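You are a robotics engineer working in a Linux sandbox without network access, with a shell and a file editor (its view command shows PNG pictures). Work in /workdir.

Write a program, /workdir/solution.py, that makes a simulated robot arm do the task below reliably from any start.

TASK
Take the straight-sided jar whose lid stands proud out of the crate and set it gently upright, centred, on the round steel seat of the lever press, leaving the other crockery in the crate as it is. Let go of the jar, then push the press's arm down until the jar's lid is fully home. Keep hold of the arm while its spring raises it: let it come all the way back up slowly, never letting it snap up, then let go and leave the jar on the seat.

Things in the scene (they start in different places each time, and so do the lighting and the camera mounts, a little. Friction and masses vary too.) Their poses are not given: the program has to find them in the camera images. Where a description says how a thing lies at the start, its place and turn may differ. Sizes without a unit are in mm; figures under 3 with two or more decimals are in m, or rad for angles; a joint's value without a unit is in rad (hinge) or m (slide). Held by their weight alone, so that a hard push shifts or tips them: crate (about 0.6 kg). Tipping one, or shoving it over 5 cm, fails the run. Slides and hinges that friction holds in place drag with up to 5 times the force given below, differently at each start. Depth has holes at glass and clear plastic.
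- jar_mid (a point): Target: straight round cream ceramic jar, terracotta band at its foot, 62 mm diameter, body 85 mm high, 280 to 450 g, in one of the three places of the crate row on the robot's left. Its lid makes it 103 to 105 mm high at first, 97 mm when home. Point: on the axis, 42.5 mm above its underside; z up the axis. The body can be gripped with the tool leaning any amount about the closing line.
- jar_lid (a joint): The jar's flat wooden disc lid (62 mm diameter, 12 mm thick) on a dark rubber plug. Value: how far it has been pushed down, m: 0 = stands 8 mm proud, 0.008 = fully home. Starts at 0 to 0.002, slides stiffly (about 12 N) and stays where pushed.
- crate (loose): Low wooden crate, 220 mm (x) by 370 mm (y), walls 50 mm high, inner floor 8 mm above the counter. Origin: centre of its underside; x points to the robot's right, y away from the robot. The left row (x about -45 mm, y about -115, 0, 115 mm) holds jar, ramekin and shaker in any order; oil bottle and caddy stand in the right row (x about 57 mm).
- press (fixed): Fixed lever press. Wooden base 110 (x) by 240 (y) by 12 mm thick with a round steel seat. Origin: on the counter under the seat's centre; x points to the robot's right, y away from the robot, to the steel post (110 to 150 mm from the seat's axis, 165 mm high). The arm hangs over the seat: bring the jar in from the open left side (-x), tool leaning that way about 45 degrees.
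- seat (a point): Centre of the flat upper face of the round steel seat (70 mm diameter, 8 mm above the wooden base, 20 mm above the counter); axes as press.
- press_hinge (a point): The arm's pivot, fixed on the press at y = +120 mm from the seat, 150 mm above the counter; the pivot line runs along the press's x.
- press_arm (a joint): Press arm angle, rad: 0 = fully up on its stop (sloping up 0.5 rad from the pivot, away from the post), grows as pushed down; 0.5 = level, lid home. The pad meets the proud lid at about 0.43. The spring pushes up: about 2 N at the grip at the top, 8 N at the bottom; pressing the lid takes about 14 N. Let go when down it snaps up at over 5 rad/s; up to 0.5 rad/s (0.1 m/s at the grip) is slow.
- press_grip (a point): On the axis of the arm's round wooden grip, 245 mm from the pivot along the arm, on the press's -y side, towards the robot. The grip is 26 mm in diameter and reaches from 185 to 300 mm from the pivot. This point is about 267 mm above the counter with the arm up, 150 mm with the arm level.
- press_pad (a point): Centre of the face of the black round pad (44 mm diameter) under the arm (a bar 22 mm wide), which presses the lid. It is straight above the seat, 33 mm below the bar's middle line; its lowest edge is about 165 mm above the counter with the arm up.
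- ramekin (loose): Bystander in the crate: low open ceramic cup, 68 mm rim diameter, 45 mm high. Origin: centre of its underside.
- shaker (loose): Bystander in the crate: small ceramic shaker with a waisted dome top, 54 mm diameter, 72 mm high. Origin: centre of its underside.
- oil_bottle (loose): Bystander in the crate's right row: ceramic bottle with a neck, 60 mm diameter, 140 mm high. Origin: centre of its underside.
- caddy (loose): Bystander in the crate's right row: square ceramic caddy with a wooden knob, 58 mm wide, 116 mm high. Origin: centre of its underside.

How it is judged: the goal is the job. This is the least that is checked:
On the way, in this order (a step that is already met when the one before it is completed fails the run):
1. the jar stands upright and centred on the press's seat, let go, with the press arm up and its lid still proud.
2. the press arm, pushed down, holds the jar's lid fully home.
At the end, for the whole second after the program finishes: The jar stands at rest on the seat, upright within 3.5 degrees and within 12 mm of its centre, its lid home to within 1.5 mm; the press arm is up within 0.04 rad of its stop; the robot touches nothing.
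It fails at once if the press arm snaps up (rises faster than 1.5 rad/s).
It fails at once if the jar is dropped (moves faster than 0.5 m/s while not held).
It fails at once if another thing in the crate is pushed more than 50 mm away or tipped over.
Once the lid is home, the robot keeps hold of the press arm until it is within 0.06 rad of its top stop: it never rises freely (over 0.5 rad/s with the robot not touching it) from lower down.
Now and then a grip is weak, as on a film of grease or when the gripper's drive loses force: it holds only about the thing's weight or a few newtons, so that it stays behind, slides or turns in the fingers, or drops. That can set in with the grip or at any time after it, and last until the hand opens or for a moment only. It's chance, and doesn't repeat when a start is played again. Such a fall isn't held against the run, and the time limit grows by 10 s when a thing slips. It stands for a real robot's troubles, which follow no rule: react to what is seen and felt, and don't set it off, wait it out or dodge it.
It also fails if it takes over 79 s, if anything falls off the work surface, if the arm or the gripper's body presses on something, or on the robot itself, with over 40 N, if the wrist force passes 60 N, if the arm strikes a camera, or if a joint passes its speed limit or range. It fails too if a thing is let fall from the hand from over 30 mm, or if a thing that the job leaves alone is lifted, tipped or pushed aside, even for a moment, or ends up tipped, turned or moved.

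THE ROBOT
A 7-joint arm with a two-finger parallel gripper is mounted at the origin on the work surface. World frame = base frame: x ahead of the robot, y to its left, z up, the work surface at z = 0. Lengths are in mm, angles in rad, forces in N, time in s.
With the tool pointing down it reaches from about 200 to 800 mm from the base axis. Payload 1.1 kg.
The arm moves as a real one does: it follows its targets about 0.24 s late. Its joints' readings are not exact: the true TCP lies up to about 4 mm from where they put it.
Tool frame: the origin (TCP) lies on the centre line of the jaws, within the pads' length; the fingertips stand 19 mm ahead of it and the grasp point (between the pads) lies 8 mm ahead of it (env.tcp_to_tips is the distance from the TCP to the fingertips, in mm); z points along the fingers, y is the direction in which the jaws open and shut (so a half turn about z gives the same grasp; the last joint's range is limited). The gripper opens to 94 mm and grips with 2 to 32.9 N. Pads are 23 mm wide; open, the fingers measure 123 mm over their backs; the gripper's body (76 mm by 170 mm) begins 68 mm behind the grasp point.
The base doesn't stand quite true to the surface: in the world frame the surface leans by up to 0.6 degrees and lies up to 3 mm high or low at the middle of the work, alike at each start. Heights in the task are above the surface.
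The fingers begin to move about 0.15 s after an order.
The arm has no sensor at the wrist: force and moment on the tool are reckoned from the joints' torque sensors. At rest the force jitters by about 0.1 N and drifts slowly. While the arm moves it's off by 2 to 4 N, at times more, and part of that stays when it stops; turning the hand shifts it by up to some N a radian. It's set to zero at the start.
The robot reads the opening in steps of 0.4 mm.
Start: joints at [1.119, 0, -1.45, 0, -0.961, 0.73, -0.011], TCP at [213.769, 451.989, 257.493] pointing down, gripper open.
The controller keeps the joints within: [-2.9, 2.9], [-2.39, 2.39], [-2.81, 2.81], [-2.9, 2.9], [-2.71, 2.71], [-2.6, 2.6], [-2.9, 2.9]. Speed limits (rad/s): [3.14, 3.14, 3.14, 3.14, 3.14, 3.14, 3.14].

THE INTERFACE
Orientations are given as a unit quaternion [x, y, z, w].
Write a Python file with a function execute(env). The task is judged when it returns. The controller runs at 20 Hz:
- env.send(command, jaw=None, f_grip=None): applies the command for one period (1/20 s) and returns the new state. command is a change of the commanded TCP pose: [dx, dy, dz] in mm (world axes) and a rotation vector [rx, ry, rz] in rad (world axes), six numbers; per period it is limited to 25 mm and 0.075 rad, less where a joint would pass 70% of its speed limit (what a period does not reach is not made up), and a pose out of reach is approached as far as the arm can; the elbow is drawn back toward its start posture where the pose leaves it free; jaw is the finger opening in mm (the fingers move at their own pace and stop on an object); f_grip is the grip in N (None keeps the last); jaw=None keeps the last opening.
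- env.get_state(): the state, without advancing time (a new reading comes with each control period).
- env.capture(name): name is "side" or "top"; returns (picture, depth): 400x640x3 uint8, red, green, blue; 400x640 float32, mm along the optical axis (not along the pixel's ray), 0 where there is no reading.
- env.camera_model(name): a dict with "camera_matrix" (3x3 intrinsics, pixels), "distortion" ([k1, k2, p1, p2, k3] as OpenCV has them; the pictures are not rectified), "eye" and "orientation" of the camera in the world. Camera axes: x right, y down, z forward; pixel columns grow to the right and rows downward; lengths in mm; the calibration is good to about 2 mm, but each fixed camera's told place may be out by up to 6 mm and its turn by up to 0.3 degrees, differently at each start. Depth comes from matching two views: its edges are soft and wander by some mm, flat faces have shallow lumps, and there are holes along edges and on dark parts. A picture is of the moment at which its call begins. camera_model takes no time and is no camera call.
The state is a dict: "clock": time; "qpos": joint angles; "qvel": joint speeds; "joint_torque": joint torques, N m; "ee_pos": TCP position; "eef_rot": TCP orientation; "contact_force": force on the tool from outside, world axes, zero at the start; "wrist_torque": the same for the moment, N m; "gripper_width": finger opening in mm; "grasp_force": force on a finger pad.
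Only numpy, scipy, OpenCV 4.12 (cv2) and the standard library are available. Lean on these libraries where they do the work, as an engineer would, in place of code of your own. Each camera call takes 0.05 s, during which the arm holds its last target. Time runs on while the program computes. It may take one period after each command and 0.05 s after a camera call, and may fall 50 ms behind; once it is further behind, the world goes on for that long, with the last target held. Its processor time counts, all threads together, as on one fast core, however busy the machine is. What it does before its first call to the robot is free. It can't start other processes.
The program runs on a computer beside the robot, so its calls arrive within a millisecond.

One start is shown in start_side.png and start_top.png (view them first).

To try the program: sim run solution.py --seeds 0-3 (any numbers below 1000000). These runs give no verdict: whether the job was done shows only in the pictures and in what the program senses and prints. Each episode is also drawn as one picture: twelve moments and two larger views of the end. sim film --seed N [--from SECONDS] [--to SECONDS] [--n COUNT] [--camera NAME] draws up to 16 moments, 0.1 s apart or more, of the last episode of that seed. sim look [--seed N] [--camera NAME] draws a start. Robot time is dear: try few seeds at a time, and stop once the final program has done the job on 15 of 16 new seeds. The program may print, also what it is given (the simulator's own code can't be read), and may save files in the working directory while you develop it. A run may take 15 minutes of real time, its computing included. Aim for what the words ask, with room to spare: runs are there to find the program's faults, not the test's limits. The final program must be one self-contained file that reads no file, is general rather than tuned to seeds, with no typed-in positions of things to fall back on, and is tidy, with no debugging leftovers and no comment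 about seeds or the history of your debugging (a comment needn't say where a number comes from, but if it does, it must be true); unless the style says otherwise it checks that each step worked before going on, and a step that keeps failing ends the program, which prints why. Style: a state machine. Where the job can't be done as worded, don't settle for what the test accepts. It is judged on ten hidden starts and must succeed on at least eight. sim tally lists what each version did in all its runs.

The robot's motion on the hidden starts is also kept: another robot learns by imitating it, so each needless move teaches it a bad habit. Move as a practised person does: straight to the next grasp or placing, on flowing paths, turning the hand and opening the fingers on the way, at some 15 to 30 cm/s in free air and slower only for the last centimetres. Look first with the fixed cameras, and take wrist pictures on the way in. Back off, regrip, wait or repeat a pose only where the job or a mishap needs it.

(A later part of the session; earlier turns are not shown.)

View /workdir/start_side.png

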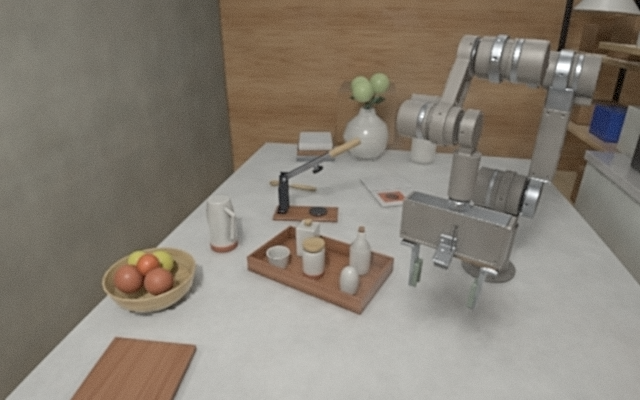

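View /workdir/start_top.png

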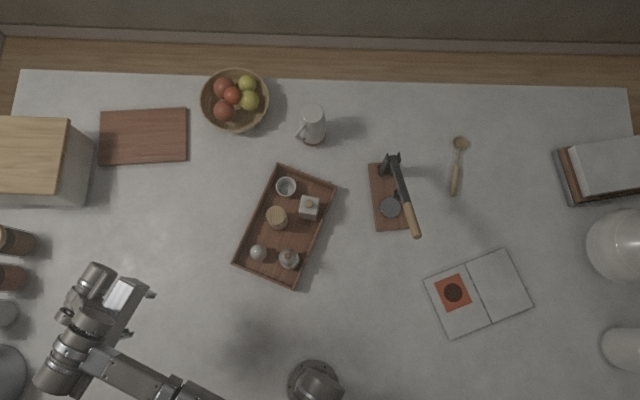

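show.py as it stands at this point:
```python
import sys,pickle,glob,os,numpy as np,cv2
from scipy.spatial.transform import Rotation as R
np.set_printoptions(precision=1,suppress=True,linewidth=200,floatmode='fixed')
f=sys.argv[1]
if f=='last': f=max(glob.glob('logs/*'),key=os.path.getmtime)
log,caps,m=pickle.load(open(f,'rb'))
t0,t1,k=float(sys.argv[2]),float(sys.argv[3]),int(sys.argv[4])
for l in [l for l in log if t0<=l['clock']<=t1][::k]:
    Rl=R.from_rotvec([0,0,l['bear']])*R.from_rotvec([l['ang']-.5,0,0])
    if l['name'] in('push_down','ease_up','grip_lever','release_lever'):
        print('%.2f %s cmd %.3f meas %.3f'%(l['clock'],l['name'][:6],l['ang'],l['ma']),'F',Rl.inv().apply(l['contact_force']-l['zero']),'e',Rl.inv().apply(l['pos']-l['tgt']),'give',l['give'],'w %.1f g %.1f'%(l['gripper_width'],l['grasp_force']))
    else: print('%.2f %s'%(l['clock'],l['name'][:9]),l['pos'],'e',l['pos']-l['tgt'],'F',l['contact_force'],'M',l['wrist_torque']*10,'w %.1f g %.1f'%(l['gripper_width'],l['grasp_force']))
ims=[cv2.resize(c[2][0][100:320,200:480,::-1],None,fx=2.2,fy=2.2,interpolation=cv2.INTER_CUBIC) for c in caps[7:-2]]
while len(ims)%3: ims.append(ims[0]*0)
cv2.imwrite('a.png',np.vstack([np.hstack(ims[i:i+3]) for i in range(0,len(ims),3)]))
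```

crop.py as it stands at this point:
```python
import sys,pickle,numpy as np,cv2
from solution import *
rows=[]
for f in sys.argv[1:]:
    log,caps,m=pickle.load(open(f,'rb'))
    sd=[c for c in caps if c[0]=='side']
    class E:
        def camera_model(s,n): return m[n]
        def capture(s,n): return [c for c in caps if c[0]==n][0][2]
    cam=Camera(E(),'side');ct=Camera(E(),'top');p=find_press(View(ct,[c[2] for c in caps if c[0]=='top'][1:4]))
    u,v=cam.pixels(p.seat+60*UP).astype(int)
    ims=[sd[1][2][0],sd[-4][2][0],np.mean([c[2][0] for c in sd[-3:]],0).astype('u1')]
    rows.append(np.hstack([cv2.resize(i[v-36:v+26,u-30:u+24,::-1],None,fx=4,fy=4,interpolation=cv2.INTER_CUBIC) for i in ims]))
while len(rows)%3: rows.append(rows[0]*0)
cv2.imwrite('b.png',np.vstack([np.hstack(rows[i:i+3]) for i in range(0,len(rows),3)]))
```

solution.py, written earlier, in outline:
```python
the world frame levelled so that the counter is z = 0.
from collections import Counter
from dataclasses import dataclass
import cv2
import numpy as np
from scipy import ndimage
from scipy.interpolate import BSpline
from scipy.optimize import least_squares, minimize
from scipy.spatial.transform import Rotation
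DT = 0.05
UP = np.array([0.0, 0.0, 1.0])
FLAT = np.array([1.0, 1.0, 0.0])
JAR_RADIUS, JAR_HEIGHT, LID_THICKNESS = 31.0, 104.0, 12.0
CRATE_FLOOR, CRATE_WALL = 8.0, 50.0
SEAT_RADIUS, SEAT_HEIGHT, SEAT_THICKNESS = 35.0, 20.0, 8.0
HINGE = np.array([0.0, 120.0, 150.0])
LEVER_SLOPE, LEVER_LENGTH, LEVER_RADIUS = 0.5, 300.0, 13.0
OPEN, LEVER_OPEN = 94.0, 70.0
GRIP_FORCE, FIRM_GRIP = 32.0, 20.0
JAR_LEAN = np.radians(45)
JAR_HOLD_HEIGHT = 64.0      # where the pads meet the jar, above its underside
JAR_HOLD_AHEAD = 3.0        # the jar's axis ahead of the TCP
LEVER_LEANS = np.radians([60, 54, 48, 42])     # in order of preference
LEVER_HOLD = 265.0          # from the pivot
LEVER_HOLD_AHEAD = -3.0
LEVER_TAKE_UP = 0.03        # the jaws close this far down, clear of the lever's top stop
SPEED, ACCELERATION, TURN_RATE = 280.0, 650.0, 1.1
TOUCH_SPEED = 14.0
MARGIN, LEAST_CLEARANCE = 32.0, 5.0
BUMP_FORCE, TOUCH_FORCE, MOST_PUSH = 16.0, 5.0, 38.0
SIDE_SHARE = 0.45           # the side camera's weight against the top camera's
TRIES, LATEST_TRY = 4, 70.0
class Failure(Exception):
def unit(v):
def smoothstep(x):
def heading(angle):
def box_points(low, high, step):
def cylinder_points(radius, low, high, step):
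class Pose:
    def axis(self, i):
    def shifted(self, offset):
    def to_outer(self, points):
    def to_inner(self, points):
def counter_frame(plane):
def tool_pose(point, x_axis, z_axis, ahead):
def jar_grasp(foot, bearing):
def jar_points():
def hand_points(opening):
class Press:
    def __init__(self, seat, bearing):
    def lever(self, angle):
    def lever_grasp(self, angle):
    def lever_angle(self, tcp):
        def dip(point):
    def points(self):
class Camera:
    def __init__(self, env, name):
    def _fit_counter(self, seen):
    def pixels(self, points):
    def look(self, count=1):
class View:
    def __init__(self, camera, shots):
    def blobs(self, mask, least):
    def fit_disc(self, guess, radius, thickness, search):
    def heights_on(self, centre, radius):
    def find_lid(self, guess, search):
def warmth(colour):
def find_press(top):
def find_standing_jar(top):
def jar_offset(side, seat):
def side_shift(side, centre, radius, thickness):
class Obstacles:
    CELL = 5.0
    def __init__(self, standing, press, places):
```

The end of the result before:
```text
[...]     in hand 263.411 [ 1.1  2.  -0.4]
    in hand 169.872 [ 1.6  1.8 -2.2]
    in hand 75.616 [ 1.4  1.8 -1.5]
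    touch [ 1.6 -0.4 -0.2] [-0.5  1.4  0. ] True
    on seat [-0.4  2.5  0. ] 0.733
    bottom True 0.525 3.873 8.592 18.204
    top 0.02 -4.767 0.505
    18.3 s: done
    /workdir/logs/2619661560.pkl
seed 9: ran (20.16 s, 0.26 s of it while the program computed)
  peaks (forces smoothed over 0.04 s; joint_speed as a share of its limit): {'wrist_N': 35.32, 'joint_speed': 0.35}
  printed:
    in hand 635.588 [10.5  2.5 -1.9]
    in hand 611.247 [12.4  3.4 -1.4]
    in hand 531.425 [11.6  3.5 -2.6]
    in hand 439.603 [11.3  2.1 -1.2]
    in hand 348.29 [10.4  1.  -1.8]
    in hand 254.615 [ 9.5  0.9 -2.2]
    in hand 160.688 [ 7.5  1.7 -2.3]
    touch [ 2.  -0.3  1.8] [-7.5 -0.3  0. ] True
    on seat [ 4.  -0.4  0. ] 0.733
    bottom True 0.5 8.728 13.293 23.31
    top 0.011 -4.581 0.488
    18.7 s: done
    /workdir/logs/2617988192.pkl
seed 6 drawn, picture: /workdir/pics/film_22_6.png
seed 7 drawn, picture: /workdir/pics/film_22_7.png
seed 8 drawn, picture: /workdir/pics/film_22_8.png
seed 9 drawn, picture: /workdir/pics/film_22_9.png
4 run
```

```bash
cd /workdir; python3 show.py logs/2619111288.pkl 3.0 6.2 1 | cut -c1-150; python3 crop.py $(ls logs/* | tail -7); sim tally; sim film --seed 7 --from 3 --to 8 --n 12
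```

View /workdir/b.png

```text
3.04 reach_jar [493.4 328.8  77.6] e [-1.4  2.0  3.4] F [-2.8  1.7 -0.5] M [4.0 4.6 0.4] w 94.1 g 0.0
3.09 grip_jar [493.9 328.3  76.8] e [-0.8  1.5  2.7] F [-2.6  1.8 -1.4] M [4.6 5.4 0.9] w 94.1 g 0.0
3.14 grip_jar [494.3 328.0  76.3] e [-0.5  1.2  2.1] F [-2.5  1.8 -1.6] M [4.6 5.7 0.6] w 94.1 g 0.0
3.19 grip_jar [494.5 327.8  75.9] e [-0.2  1.0  1.8] F [-2.3  1.7 -1.4] M [4.4 5.4 0.7] w 94.1 g 0.0
3.24 grip_jar [494.7 327.7  75.7] e [-0.0  0.9  1.6] F [-2.4  1.7 -1.1] M [4.4 5.0 0.7] w 89.7 g 0.0
3.29 grip_jar [494.8 327.7  75.5] e [0.1 0.9 1.4] F [-2.1  1.9 -1.1] M [4.4 4.8 1.2] w 81.5 g 0.0
3.34 grip_jar [494.9 327.7  75.3] e [0.2 0.9 1.2] F [-2.1  1.7 -1.2] M [4.3 5.0 0.7] w 71.8 g 0.0
3.39 grip_jar [494.8 327.5  75.2] e [0.1 0.7 1.1] F [-5.3 -3.0  0.5] M [1.2 2.9 0.4] w 62.1 g 9.6
3.44 grip_jar [495.2 327.8  75.2] e [0.4 1.0 1.1] F [-2.8  1.9 -0.3] M [3.5 5.8 0.0] w 61.8 g 32.0
3.49 carry [495.2 327.8  75.2] e [0.4 1.0 0.0] F [-2.6  1.6 -0.3] M [3.4 5.6 0.1] w 61.8 g 32.0
3.54 carry [495.2 327.8  75.2] e [ 0.4  1.0 -1.6] F [-2.5  1.5 -0.1] M [2.9 5.2 0.0] w 61.8 g 32.0
3.59 carry [495.2 327.8  75.2] e [ 0.5  1.1 -4.5] F [-3.0  0.7 -0.1] M [ 2.7  4.7 -0.8] w 61.8 g 15.9
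3.64 put_back [495.2 327.9  75.2] e [ 0.5  1.1 -0.0] F [-3.0  1.1 -0.3] M [ 3.3  4.8 -0.4] w 62.1 g 13.1
3.69 put_back [495.2 327.8  75.2] e [0.5 1.0 0.0] F [-2.9  2.0 -0.5] M [4.8 4.9 0.6] w 62.1 g 12.8
3.74 put_back [495.2 327.8  75.2] e [ 0.5  1.0 -0.0] F [-2.5  2.3 -0.9] M [5.4 4.5 1.1] w 62.1 g 12.7
3.79 put_back [495.2 327.6  75.2] e [0.4 0.8 1.4] F [-2.0  1.9 -1.4] M [5.6 4.4 1.1] w 62.1 g 12.7
3.84 put_back [495.1 327.4  75.3] e [0.3 0.6 2.8] F [-2.0  2.0 -1.9] M [5.9 5.2 1.2] w 62.1 g 12.7
3.89 put_back [495.0 327.2  75.3] e [0.3 0.4 4.2] F [-2.1  2.3 -1.8] M [6.0 5.3 1.5] w 62.1 g 12.7
3.94 put_back [495.1 327.2  75.3] e [0.3 0.4 5.6] F [-2.5  2.3 -1.2] M [5.3 5.2 1.1] w 62.1 g 12.7
3.99 back_off [495.1 327.2  75.1] e [ 0.0 -0.0 -0.2] F [-1.8  2.2 -0.7] M [4.7 4.3 1.7] w 62.1 g 12.7
4.04 back_off [495.0 327.1  74.4] e [-0.0 -0.1 -0.8] F [-1.8  2.1 -1.3] M [4.8 4.5 1.6] w 62.1 g 12.7
4.09 back_off [495.0 327.1  74.1] e [-0.1 -0.2 -1.1] F [-2.2  2.3 -1.0] M [5.1 4.3 1.7] w 62.1 g 12.7
4.14 back_off [494.9 326.8  74.1] e [-0.2 -0.4 -1.1] F [-2.7  1.6 -1.9] M [4.6 6.1 0.5] w 66.2 g 0.0
4.19 back_off [494.8 326.6  74.2] e [-0.2 -0.6 -1.0] F [-2.6  1.3 -1.9] M [4.5 6.1 0.1] w 74.4 g 0.0
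4.24 back_off [494.8 326.5  74.2] e [-0.3 -0.7 -1.0] F [-2.7  1.1 -1.9] M [ 4.5  6.2 -0.1] w 84.1 g 0.0
4.29 back_off [494.7 326.3  74.3] e [ 0.2 -1.4 -1.8] F [-2.5  1.2 -1.8] M [4.5 5.8 0.0] w 90.4 g 0.0
4.34 back_off [494.7 326.3  74.2] e [ 1.8 -3.0 -4.0] F [-2.7  1.3 -2.0] M [4.6 6.1 0.1] w 92.6 g 0.0
4.39 back_off [494.7 326.2  74.3] e [ 4.2 -5.6 -7.4] F [-2.6  1.6 -2.1] M [4.9 6.2 0.4] w 93.4 g 0.0
4.44 back_off [494.6 325.9  74.3] e [  7.2  -9.1 -11.8] F [-1.9  1.6 -2.0] M [4.8 5.7 0.8] w 93.7 g 0.0
4.49 back_off [494.6 325.5  74.8] e [ 10.9 -13.2 -16.7] F [-1.3  1.8 -2.3] M [5.0 5.7 1.4] w 93.7 g 0.0
4.54 back_off [494.3 325.2  76.1] e [ 14.8 -17.8 -21.4] F [-1.4  1.6 -1.5] M [4.5 4.8 1.4] w 94.1 g 0.0
4.59 back_off [492.6 326.1  78.6] e [ 17.7 -21.5 -25.4] F [-2.1  1.4 -2.8] M [5.0 6.5 0.7] w 94.1 g 0.0
4.64 back_off [490.0 328.8  82.5] e [ 19.9 -23.5 -28.2] F [-1.5  1.9 -1.9] M [4.7 4.9 1.7] w 94.1 g 0.0
4.69 back_off [486.8 333.0  87.8] e [ 21.5 -24.2 -29.8] F [-1.6  0.4 -1.9] M [ 4.1  5.3 -0.1] w 94.1 g 0.0
4.74 back_off [483.1 338.0  94.0] e [ 22.5 -24.0 -30.4] F [-1.9 -0.0 -1.8] M [ 3.8  5.5 -1.1] w 94.1 g 0.0
4.79 back_off [478.9 343.3 100.6] e [ 22.8 -23.4 -30.3] F [-1.9  0.6 -0.4] M [ 3.4  4.0 -0.5] w 94.1 g 0.0
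4.84 back_off [474.4 348.6 107.5] e [ 22.6 -22.3 -29.5] F [-1.1  1.0 -1.3] M [4.0 4.3 0.7] w 94.1 g 0.0
4.89 back_off [469.7 353.9 114.2] e [ 21.7 -20.8 -28.1] F [-2.1  0.0 -1.2] M [ 3.6  4.9 -0.9] w 94.1 g 0.0
4.94 back_off [465.1 358.9 120.8] e [ 20.2 -18.9 -26.0] F [-1.7 -0.2 -1.8] M [ 3.8  5.6 -1.2] w 94.1 g 0.0
4.99 back_off [460.6 363.7 127.1] e [ 18.1 -16.6 -23.1] F [-2.1  0.7 -1.5] M [ 4.1  5.7 -0.5] w 94.1 g 0.0
5.04 back_off [456.4 368.0 132.9] e [ 15.4 -13.8 -19.5] F [-1.3 -0.2 -1.1] M [ 3.3  4.6 -1.4] w 94.1 g 0.0
5.09 back_off [452.6 371.9 138.1] e [ 12.2 -10.5 -15.1] F [-2.3  1.6 -1.1] M [4.2 5.3 0.4] w 94.1 g 0.0
5.14 look_agai [449.4 375.2 142.5] e [  9.0  -7.2 -10.7] F [-2.3  0.9 -0.6] M [ 3.7  4.6 -0.3] w 94.1 g 0.0
5.19 look_agai [446.8 377.8 146.0] e [ 6.3 -4.6 -7.2] F [-2.7  0.8 -1.9] M [ 4.4  6.4 -0.6] w 94.1 g 0.0
5.24 look_agai [444.8 379.6 148.5] e [ 4.4 -2.8 -4.6] F [-2.4 -0.2 -2.3] M [ 4.0  6.6 -1.7] w 94.1 g 0.0
5.29 look_agai [443.4 380.8 150.3] e [ 3.0 -1.6 -2.9] F [-2.9  0.2 -1.9] M [ 3.9  6.3 -1.3] w 94.1 g 0.0
5.80 reach_jar [440.7 382.6 153.8] e [-0.6 -0.3  0.1] F [-1.7  1.3 -2.4] M [4.8 6.2 0.5] w 94.1 g 0.0
5.85 reach_jar [440.7 382.6 153.9] e [-4.3 -2.1 -2.1] F [-1.8  1.4 -2.5] M [4.9 6.4 0.6] w 94.1 g 0.0
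5.90 reach_jar [440.8 382.8 154.2] e [-10.9  -5.4  -5.9] F [-1.5  1.1 -2.3] M [4.5 5.7 0.5] w 94.1 g 0.0
5.95 reach_jar [441.1 383.5 155.7] e [-21.7 -10.2 -10.9] F [-3.0  0.1 -3.1] M [ 4.4  7.0 -1.2] w 94.1 g 0.0
6.00 reach_jar [442.0 385.5 159.0] e [-35.1 -14.9 -14.8] F [-2.4  0.2 -2.0] M [ 4.0  5.9 -0.4] w 94.1 g 0.0
6.05 reach_jar [444.4 388.7 163.3] e [-43.5 -16.2 -14.4] F [-4.3 -0.3 -1.8] M [ 3.5  6.6 -2.1] w 94.1 g 0.0
6.10 reach_jar [449.7 392.8 168.2] e [-44.5 -13.7  -9.5] F [-4.0 -0.8 -1.0] M [ 3.1  5.7 -2.3] w 94.1 g 0.0
6.15 reach_jar [457.4 397.5 173.6] e [-39.8  -8.3  -0.8] F [-3.9  1.1 -1.5] M [ 4.4  6.4 -1.0] w 94.1 g 0.0
6.20 reach_jar [465.9 401.8 178.1] e [-30.9   0.2  11.7] F [-3.7  2.0 -0.4] M [ 4.4  5.3 -0.2] w 94.1 g 0.0
version 1, grab.py: 2 runs, on seeds 0-1; peak wrist force 0 N, highest fall 0 mm, largest shift of a thing to be left alone 0 mm
version 2, grab.py: 10 runs, on seeds 2-11; peak wrist force 0 N, highest fall 0 mm, largest shift of a thing to be left alone 0 mm
version 3, probe.py: 1 runs, on seeds 0; peak wrist force 0 N, highest fall 0 mm, largest shift of a thing to be left alone 0 mm
version 4, devrun.py: 1 runs, on seeds 3; peak wrist force 43 N, highest fall 0 mm, largest shift of a thing to be left alone 0 mm
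version 5, devrun.py: 1 runs, on seeds 5; peak wrist force 25 N, highest fall 0 mm, largest shift of a thing to be left alone 0 mm
version 6, devrun.py: 7 runs, on seeds 0-2,6-9; peak wrist force 35 N, highest fall 0 mm, largest shift of a thing to be left alone 2 mm
The program as it stands hasn't run.
picture: /workdir/pics/part_0_7.png
```

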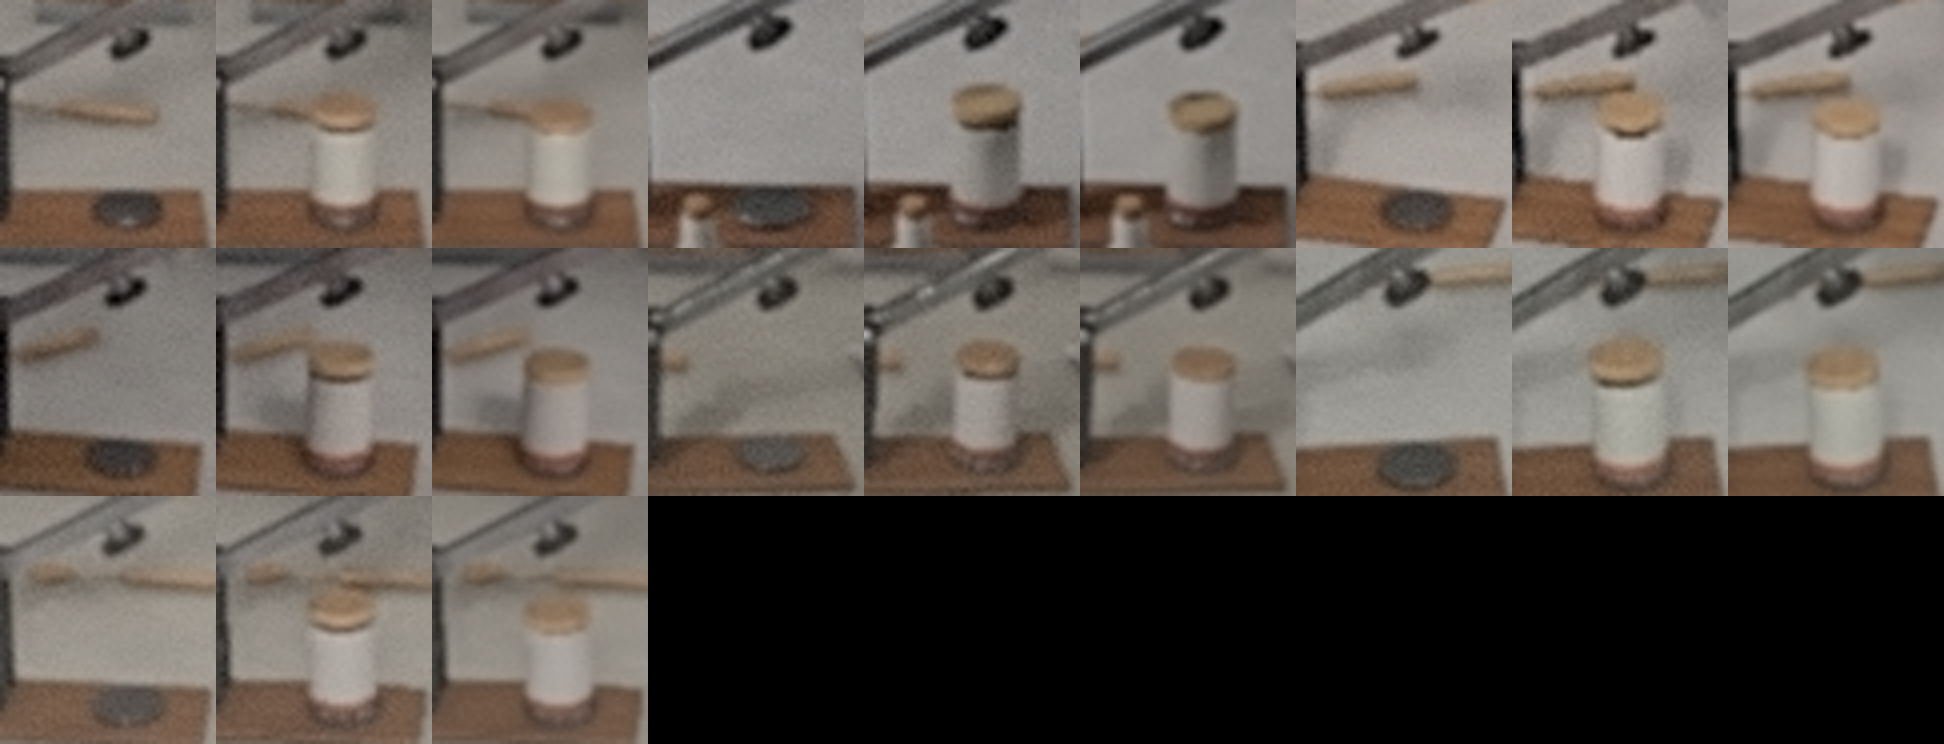

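```bash
cd /workdir; cat > bump.py <<'E'
import sys,pickle,numpy as np,cv2
np.set_printoptions(precision=1,suppress=True,linewidth=200)
T=[]
for f in sys.argv[1:]:
    log,caps,m=pickle.load(open(f,'rb'))
    F=np.array([l['contact_force'] for l in log]);o=[]
    for n in('reach_jar','grip_jar','carry','set_down','reach_lever','grip_lever','release_lever'):
        k=[i for i,l in enumerate(log) if l['name']==n and i>3]
        d=[np.linalg.norm(F[i]-np.median(F[max(0,i-6):i],0)) for i in k];j=int(np.argmax(d));o.append('%s %.1f@%.2f'%(n,d[j],log[k[j]]['clock']))
    print(f[5:],*o,[(round(l['gripper_width']),round(l['grasp_force'])) for l in log if l['name']=='grip_jar'][-3:], np.abs([l['qpos'] for l in log]).max(0))
    sd=[c[2][0].astype('f4') for c in caps if c[0]=='side'];a=np.mean(sd[:3],0);b=np.mean(sd[-3:],0)
    T.append(cv2.resize((128+3*(b-a)).clip(0,255).astype('u1')[180:360,180:430,::-1],None,fx=1.9,fy=1.9))
while len(T)%4:T.append(T[0]*0)
cv2.imwrite('a.png',np.vstack([np.hstack(T[i:i+4]) for i in range(0,len(T),4)]))
E
python3 bump.py $(ls logs/* | tail -7)
```

View /workdir/a.png

```text
2586387998.pkl reach_jar 2.6@2.07 grip_jar 2.1@3.97 carry 8.5@4.42 set_down 7.7@7.57 reach_lever 3.0@7.92 grip_lever 22.6@11.17 release_lever 10.8@17.77 [(72, 0), (62, 0), (61, 32)] [1.1 0.6 2.1 0.9 1.  0.8 1.5]
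2586393623.pkl reach_jar 2.7@0.94 grip_jar 5.2@3.29 carry 5.1@3.64 set_down 8.4@6.49 reach_lever 3.3@6.84 grip_lever 40.4@10.09 release_lever 10.8@16.64 [(72, 0), (62, 9), (62, 32)] [1.1 0.7 2.2 0.8 1.2 1.2 1.1]
2588584409.pkl reach_jar 3.2@1.42 grip_jar 4.8@3.42 carry 4.4@3.67 set_down 5.2@6.88 reach_lever 3.7@7.67 grip_lever 30.4@10.57 release_lever 8.6@16.88 [(80, 0), (70, 0), (61, 32)] [1.1 1.  2.  0.8 1.1 1.5 1.2]
2614185000.pkl reach_jar 3.1@0.86 grip_jar 7.8@3.46 carry 8.2@3.96 set_down 7.5@6.96 reach_lever 2.6@7.31 grip_lever 23.5@10.56 release_lever 8.7@17.16 [(72, 0), (62, 4), (61, 32)] [1.1 0.5 2.1 0.9 1.1 0.9 1.3]
2617988192.pkl reach_jar 5.6@3.11 grip_jar 6.1@3.41 carry 9.4@3.91 set_down 7.6@7.61 reach_lever 3.1@7.96 grip_lever 23.3@11.21 release_lever 10.8@17.66 [(72, 0), (62, 6), (62, 32)] [1.1 0.6 2.2 1.  1.  0.9 1.5]
2619111288.pkl reach_jar 3.1@6.45 grip_jar 5.9@3.39 carry 5.1@7.95 set_down 7.7@11.10 reach_lever 4.1@11.45 grip_lever 23.2@14.70 release_lever 10.3@21.05 [(72, 0), (62, 4), (61, 32)] [1.1 0.7 2.1 0.8 1.1 1.  1.2]
2619661560.pkl reach_jar 2.6@0.96 grip_jar 2.8@3.16 carry 4.5@3.51 set_down 8.3@7.06 reach_lever 2.8@9.26 grip_lever 11.7@10.66 release_lever 9.7@17.16 [(72, 0), (62, 8), (61, 32)] [1.1 1.  1.9 0.8 1.  1.5 1.3]
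```

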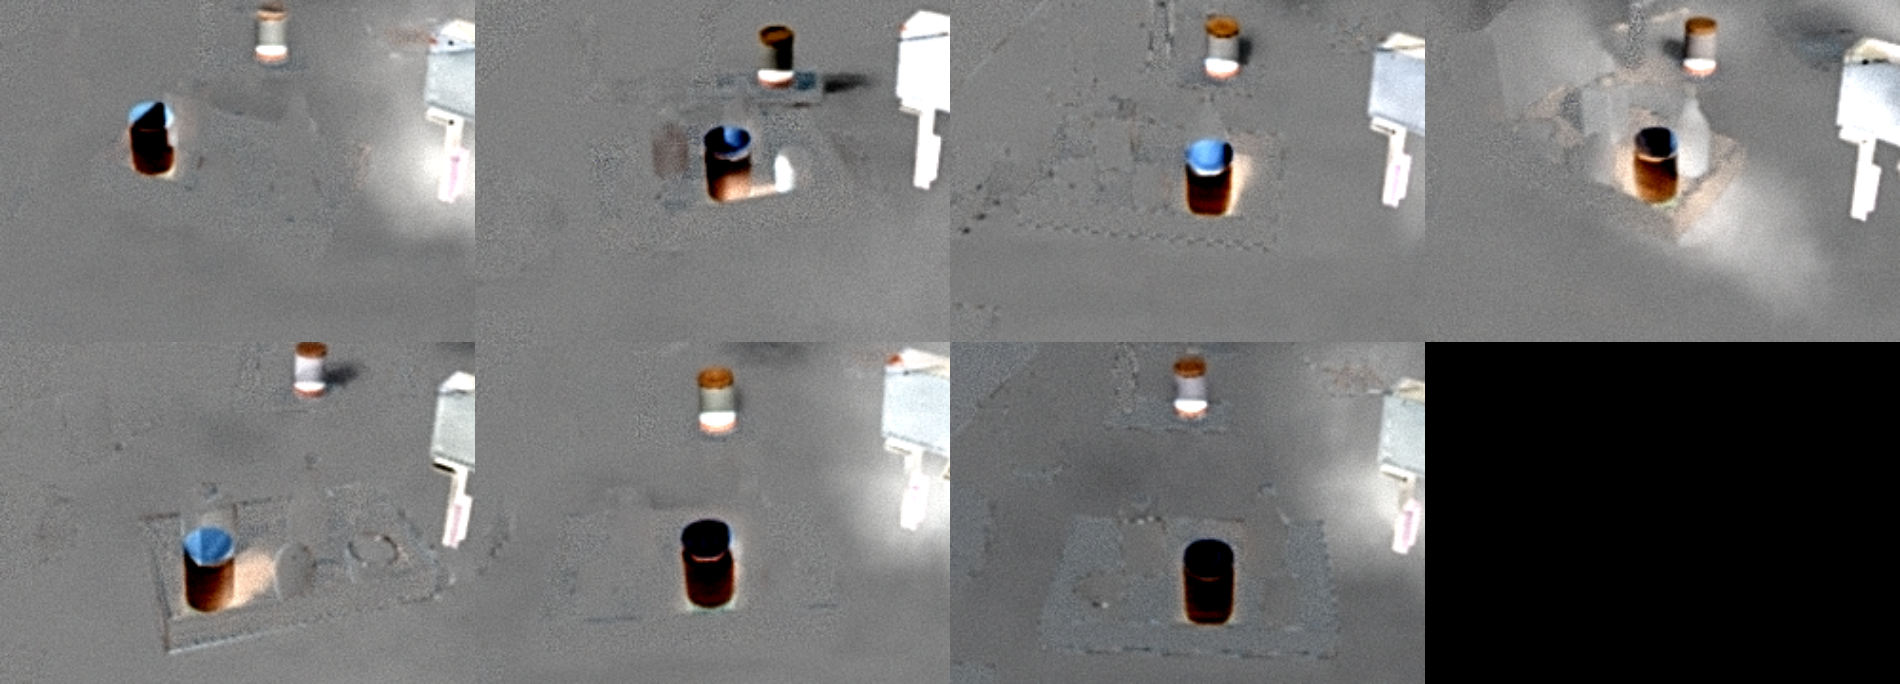

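```bash
cd /workdir; python3 show.py logs/2617988192.pkl 2.6 4.2 1 | cut -c1-150;python3 show.py logs/2586393623.pkl 9.8 10.8 1 | cut -c1-150; python3 show.py logs/2586387998.pkl 3.5 4.7 1; python3 - <<'E'
import pickle,numpy as np,cv2
from solution import *
log,caps,m=pickle.load(open('logs/2617988192.pkl','rb'))
t=[c for c in caps if c[0]=='top']
print([c[1] for c in t])
cv2.imwrite('a.png',np.hstack([cv2.resize(c[2][0][130:270,180:340,::-1],None,fx=4,fy=4,interpolation=cv2.INTER_CUBIC) for c in (t[1],t[4],t[5])]))
E
```

View /workdir/a.png

```text
2.61 reach_jar [522.5 366.3 113.0] e [-18.4  21.8  27.6] F [-1.6  1.4 -1.8] M [2.2 3.0 2.0] w 94.1 g 0.0
2.66 reach_jar [527.3 360.8 106.3] e [-15.5  18.6  23.9] F [-1.0  2.5 -0.6] M [3.5 2.8 1.4] w 94.1 g 0.0
2.71 reach_jar [531.4 356.1 100.5] e [-13.0  15.7  20.6] F [-1.2  2.4 -0.4] M [3.7 2.7 1.4] w 94.1 g 0.0
2.76 reach_jar [534.9 352.1  95.6] e [-10.8  13.3  17.7] F [-1.9  2.0 -1.5] M [2.4 3.0 2.1] w 94.1 g 0.0
2.81 reach_jar [537.8 348.7  91.4] e [-9.0 11.3 15.3] F [-1.1  2.0 -1.2] M [2.7 2.8 1.3] w 94.1 g 0.0
2.86 reach_jar [540.2 345.9  87.9] e [-7.3  9.5 13.0] F [-0.6  3.2 -1.0] M [3.2 2.7 0.6] w 94.1 g 0.0
2.91 reach_jar [542.2 343.5  84.8] e [-5.7  7.7 10.6] F [-0.8  3.8  0.1] M [4.5 2.7 1.1] w 94.1 g 0.0
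2.96 reach_jar [543.9 341.6  82.3] e [-4.2  5.8  8.2] F [-1.6  2.9 -0.5] M [3.7 2.9 1.8] w 94.1 g 0.0
3.01 reach_jar [545.2 340.0  80.2] e [-2.9  4.2  6.1] F [-0.9  2.6 -0.7] M [3.5 2.7 1.1] w 94.1 g 0.0
3.06 reach_jar [546.1 338.8  78.6] e [-1.9  3.0  4.5] F [-1.4  2.3 -0.7] M [3.3 2.9 1.5] w 94.1 g 0.0
3.11 reach_jar [546.8 338.2  78.0] e [-1.2  2.4  3.9] F [-4.3  4.1  3.7] M [1.5 0.9 0.8] w 94.1 g 2.5
3.16 grip_jar [547.4 337.9  77.9] e [-0.6  2.1  3.8] F [-4.3  3.4  3.3] M [ 0.0  1.5 -0.4] w 94.1 g 2.4
3.21 grip_jar [547.8 337.7  77.8] e [-0.2  1.9  3.7] F [-4.3  3.6  4.2] M [-1.1  0.5 -1.4] w 94.1 g 3.0
3.26 grip_jar [548.1 337.5  77.7] e [0.1 1.7 3.6] F [-5.0  3.6  4.6] M [-1.7  0.3 -1.0] w 94.1 g 3.2
3.31 grip_jar [549.4 338.5  77.6] e [1.4 2.7 3.5] F [0.5 4.4 0.8] M [ 0.9 -5.8  6.6] w 89.7 g 2.1
3.36 grip_jar [550.2 338.7  77.5] e [2.2 2.9 3.4] F [-0.1  3.0  2.0] M [-0.9 -5.4  5.3] w 81.5 g 2.7
3.41 grip_jar [550.0 338.3  77.1] e [2.0 2.5 3.0] F [-2.3  0.8 -1.6] M [ 0.1  3.6 -0.3] w 71.8 g 0.4
3.46 grip_jar [549.9 337.6  76.1] e [1.8 1.8 2.0] F [-2.7  1.1 -0.4] M [ 0.4 -0.4  3.0] w 62.1 g 6.1
3.51 grip_jar [549.9 337.6  76.1] e [1.9 1.8 2.0] F [-0.6  3.0  5.2] M [-5.0 -3.6  1.7] w 61.8 g 32.0
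3.56 carry [549.9 337.6  76.1] e [1.9 1.8 0.9] F [-0.6  4.1  4.7] M [-3.0 -3.0  2.3] w 61.8 g 32.0
3.61 carry [549.9 337.6  76.1] e [ 1.9  1.8 -0.8] F [-0.4  4.2  5.0] M [-3.0 -3.4  2.5] w 61.8 g 32.0
3.66 carry [549.9 337.6  76.1] e [ 1.9  1.8 -3.6] F [0.3 4.5 4.4] M [-2.3 -3.7  3.3] w 61.8 g 32.0
3.71 carry [549.8 337.2  76.1] e [ 1.7  1.4 -7.3] F [0.1 3.2 3.5] M [-1.4 -4.0  3.2] w 61.8 g 32.0
3.76 carry [549.5 336.8  76.1] e [  1.6   1.1 -12.0] F [0.3 3.0 2.1] M [ 0.2 -3.8  2.6] w 61.8 g 32.0
3.81 carry [549.3 336.3  76.2] e [  1.4   0.7 -18.2] F [0.8 3.1 0.4] M [ 0.2 -3.4  2.4] w 61.8 g 32.0
3.86 carry [548.8 335.3  76.3] e [  1.1   0.2 -25.8] F [ 0.9  2.1 -2.4] M [2.6 0.4 1.0] w 61.8 g 32.0
3.91 carry [547.8 334.0  77.3] e [  0.7  -0.0 -34.2] F [ 0.4  1.0 -6.3] M [ 4.6  5.1 -0.2] w 61.8 g 32.0
3.96 carry [546.7 332.7  80.3] e [  0.6   0.8 -41.9] F [-0.5  2.4 -6.1] M [5.7 5.6 0.1] w 61.8 g 32.0
4.01 carry [546.0 331.6  85.8] e [  1.7   3.3 -47.0] F [-0.2  3.9 -6.9] M [ 5.3  5.4 -0.0] w 61.8 g 32.0
4.06 carry [545.6 330.6  93.5] e [  3.9   7.2 -49.5] F [-0.7  3.5 -6.2] M [5.6 5.4 0.6] w 61.8 g 32.0
4.16 carry [545.3 328.8 114.1] e [  7.0  12.1 -39.0] F [-1.6  0.9 -5.8] M [3.2 5.3 1.5] w 61.8 g 32.0
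9.84 grip_l cmd 0.030 meas 0.024 F [ 0.3 -1.7 -0.9] e [-1.3 -0.5  1.5] give [0.0 0.0 0.0] w 69.9 g 0.0
9.89 grip_l cmd 0.030 meas 0.025 F [ 0.2 -1.7 -1.6] e [-1.0 -0.4  1.3] give [0.0 0.0 0.0] w 65.5 g 0.0
9.94 grip_l cmd 0.030 meas 0.026 F [ 0.3 -1.9 -1.7] e [-0.8 -0.3  1.2] give [0.0 0.0 0.0] w 57.3 g 0.0
9.99 grip_l cmd 0.030 meas 0.026 F [ 0.5 -1.8 -2.0] e [-0.7 -0.3  1.0] give [0.0 0.0 0.0] w 48.0 g 0.0
10.04 grip_l cmd 0.030 meas 0.018 F [22.6  1.5  0.3] e [ 2.5 -0.2  3.1] give [0.0 0.0 0.0] w 37.9 g 8.7
10.09 grip_l cmd 0.030 meas 0.009 F [40.5  3.4 -0.8] e [ 6.1 -0.2  5.5] give [0.0 0.0 0.0] w 27.9 g 16.5
10.14 push_d cmd 0.032 meas 0.006 F [19.7  1.9 -0.6] e [ 6.8 -0.2  6.8] give [0.6 0.0 0.0] w 24.9 g 32.8
10.19 push_d cmd 0.036 meas 0.006 F [22.9  1.8 -0.1] e [ 6.3 -0.1  7.9] give [1.1 0.0 0.0] w 24.9 g 33.0
10.24 push_d cmd 0.042 meas 0.007 F [22.6  2.6 -0.4] e [ 5.7 -0.1  9.3] give [1.7 0.0 0.0] w 24.9 g 32.9
10.29 push_d cmd 0.050 meas 0.008 F [20.2  2.5  0.1] e [ 5.1 -0.0 11.1] give [2.3 0.0 0.0] w 24.9 g 32.8
10.34 push_d cmd 0.060 meas 0.011 F [20.4  1.9  0.5] e [ 4.6  0.0 13.1] give [2.8 0.0 0.0] w 24.9 g 32.8
10.39 push_d cmd 0.072 meas 0.015 F [17.4  1.6  1.0] e [ 4.1  0.1 15.2] give [3.4 0.0 0.0] w 24.9 g 32.7
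10.44 push_d cmd 0.086 meas 0.021 F [15.2  1.3  2.0] e [ 3.7  0.3 17.2] give [3.8 0.0 0.0] w 24.9 g 32.5
10.49 push_d cmd 0.102 meas 0.029 F [12.1  1.2  2.9] e [ 3.3  0.4 19.3] give [4.2 0.0 0.0] w 24.9 g 32.4
10.54 push_d cmd 0.120 meas 0.039 F [10.0  0.5  0.8] e [ 3.1  0.6 21.5] give [4.4 0.0 0.0] w 24.9 g 32.3
10.59 push_d cmd 0.140 meas 0.050 F [8.6 0.8 1.8] e [ 2.9  0.8 23.8] give [4.6 0.0 0.0] w 24.9 g 32.2
10.64 push_d cmd 0.161 meas 0.063 F [ 6.2 -0.5  1.9] e [ 2.8  1.0 25.8] give [4.7 0.0 0.0] w 24.9 g 32.0
10.69 push_d cmd 0.182 meas 0.079 F [ 3.4 -0.8  1.7] e [ 2.8  1.2 27.3] give [4.8 0.0 0.0] w 24.9 g 31.8
10.74 push_d cmd 0.203 meas 0.096 F [ 1.1 -0.3  3.2] e [ 2.8  1.4 28.3] give [4.8 0.0 0.0] w 24.9 g 31.7
10.79 push_d cmd 0.224 meas 0.115 F [-2.4 -0.8  3.9] e [ 2.9  1.5 28.9] give [4.8 0.0 0.0] w 24.9 g 31.5
3.52 reach_jar [671.9 150.5  78.8] e [-1.9  3.2  4.6] F [-5.8 -1.1 -2.9] M [ 4.3 11.8 -5.9] w 94.1 g 0.0
3.57 reach_jar [672.6 149.6  77.6] e [-1.2  2.3  3.5] F [-5.8 -1.5 -3.1] M [ 4.3 12.1 -6.2] w 94.1 g 0.0
3.62 grip_jar [673.1 149.0  76.8] e [-0.7  1.7  2.7] F [-5.5 -2.1 -4.0] M [ 4.2 12.6 -6.9] w 94.1 g 0.0
3.67 grip_jar [673.4 148.6  76.3] e [-0.4  1.3  2.2] F [-5.4 -1.9 -3.7] M [ 4.2 12.4 -6.4] w 94.1 g 0.0
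3.72 grip_jar [673.6 148.4  76.0] e [-0.2  1.1  1.8] F [-5.3 -1.9 -4.0] M [ 4.4 12.4 -6.2] w 94.1 g 0.0
3.77 grip_jar [673.8 148.2  75.7] e [-0.0  0.9  1.5] F [-5.3 -1.9 -3.9] M [ 4.3 12.4 -6.3] w 89.7 g 0.0
3.82 grip_jar [673.9 148.2  75.4] e [0.1 0.9 1.3] F [-4.9 -2.2 -3.7] M [ 3.8 11.9 -6.6] w 81.5 g 0.0
3.87 grip_jar [674.0 148.2  75.2] e [0.2 0.9 1.1] F [-5.3 -2.3 -3.7] M [ 3.7 12.3 -7.0] w 71.8 g 0.0
3.92 grip_jar [674.1 148.1  75.1] e [0.2 0.8 1.0] F [-5.4 -1.9 -3.3] M [ 3.8 12.4 -7.1] w 61.8 g 0.4
3.97 grip_jar [674.3 148.2  75.1] e [0.5 0.9 1.0] F [-6.4 -1.3 -2.1] M [ 3.1 12.9 -7.1] w 61.0 g 32.0
4.02 carry [674.3 148.2  75.1] e [ 0.5  0.9 -0.1] F [-6.3 -1.2 -2.3] M [ 3.2 13.0 -7.0] w 61.0 g 32.0
4.07 carry [674.3 148.2  75.1] e [ 0.5  0.9 -1.8] F [-6.2 -1.2 -2.2] M [ 3.2 12.9 -7.0] w 61.0 g 32.0
4.12 carry [674.3 148.2  75.1] e [ 0.5  0.9 -4.6] F [-6.8 -1.5 -1.8] M [ 2.3 13.4 -7.8] w 61.0 g 32.0
4.17 carry [674.3 148.2  75.1] e [ 0.5  0.9 -8.2] F [-5.9 -0.9 -2.2] M [ 3.7 12.5 -6.3] w 61.0 g 32.0
4.22 carry [674.3 148.1  75.1] e [  0.5   0.8 -13.0] F [-4.5 -0.6 -2.5] M [ 4.6 10.6 -4.7] w 61.0 g 32.0
4.27 carry [674.0 147.7  75.1] e [  0.3   0.5 -19.2] F [-3.7 -1.3 -3.1] M [ 5.6  8.5 -4.6] w 61.0 g 32.0
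4.32 carry [673.4 147.0  75.3] e [ -0.2  -0.0 -26.8] F [-4.0 -1.1 -7.3] M [ 9.0 13.1 -4.8] w 61.0 g 32.0
4.37 carry [672.4 145.8  76.6] e [ -0.9  -0.8 -34.9] F [ -4.9  -2.8 -10.4] M [ 9.5 17.0 -7.0] w 61.0 g 32.0
4.42 carry [671.2 144.7  79.8] e [ -1.6  -1.0 -42.7] F [ -5.1  -2.3 -11.3] M [11.0 17.5 -6.3] w 61.0 g 32.0
4.47 carry [670.6 144.2  85.6] e [ -1.0   0.2 -49.5] F [-4.0 -3.1 -9.7] M [ 8.3 14.3 -6.7] w 61.0 g 32.0
4.52 carry [671.0 144.4  94.1] e [  1.4   3.2 -54.4] F [-4.8 -3.3 -9.5] M [ 8.1 15.5 -7.6] w 61.0 g 32.0
4.62 carry [671.9 144.3 116.5] e [  4.9   7.1 -45.2] F [-5.8 -2.5 -8.6] M [ 8.6 16.6 -7.5] w 61.0 g 32.0
4.67 carry [671.9 143.9 127.7] e [ 10.9  16.7 -55.0] F [-4.4 -2.0 -9.6] M [10.2 16.5 -5.6] w 61.0 g 32.0
[0.0, 0.1, 0.15, 0.2, 4.0583, 4.4083, 4.7583, 5.1083, 5.4583, 5.8083, 6.1583, 18.6583]
```

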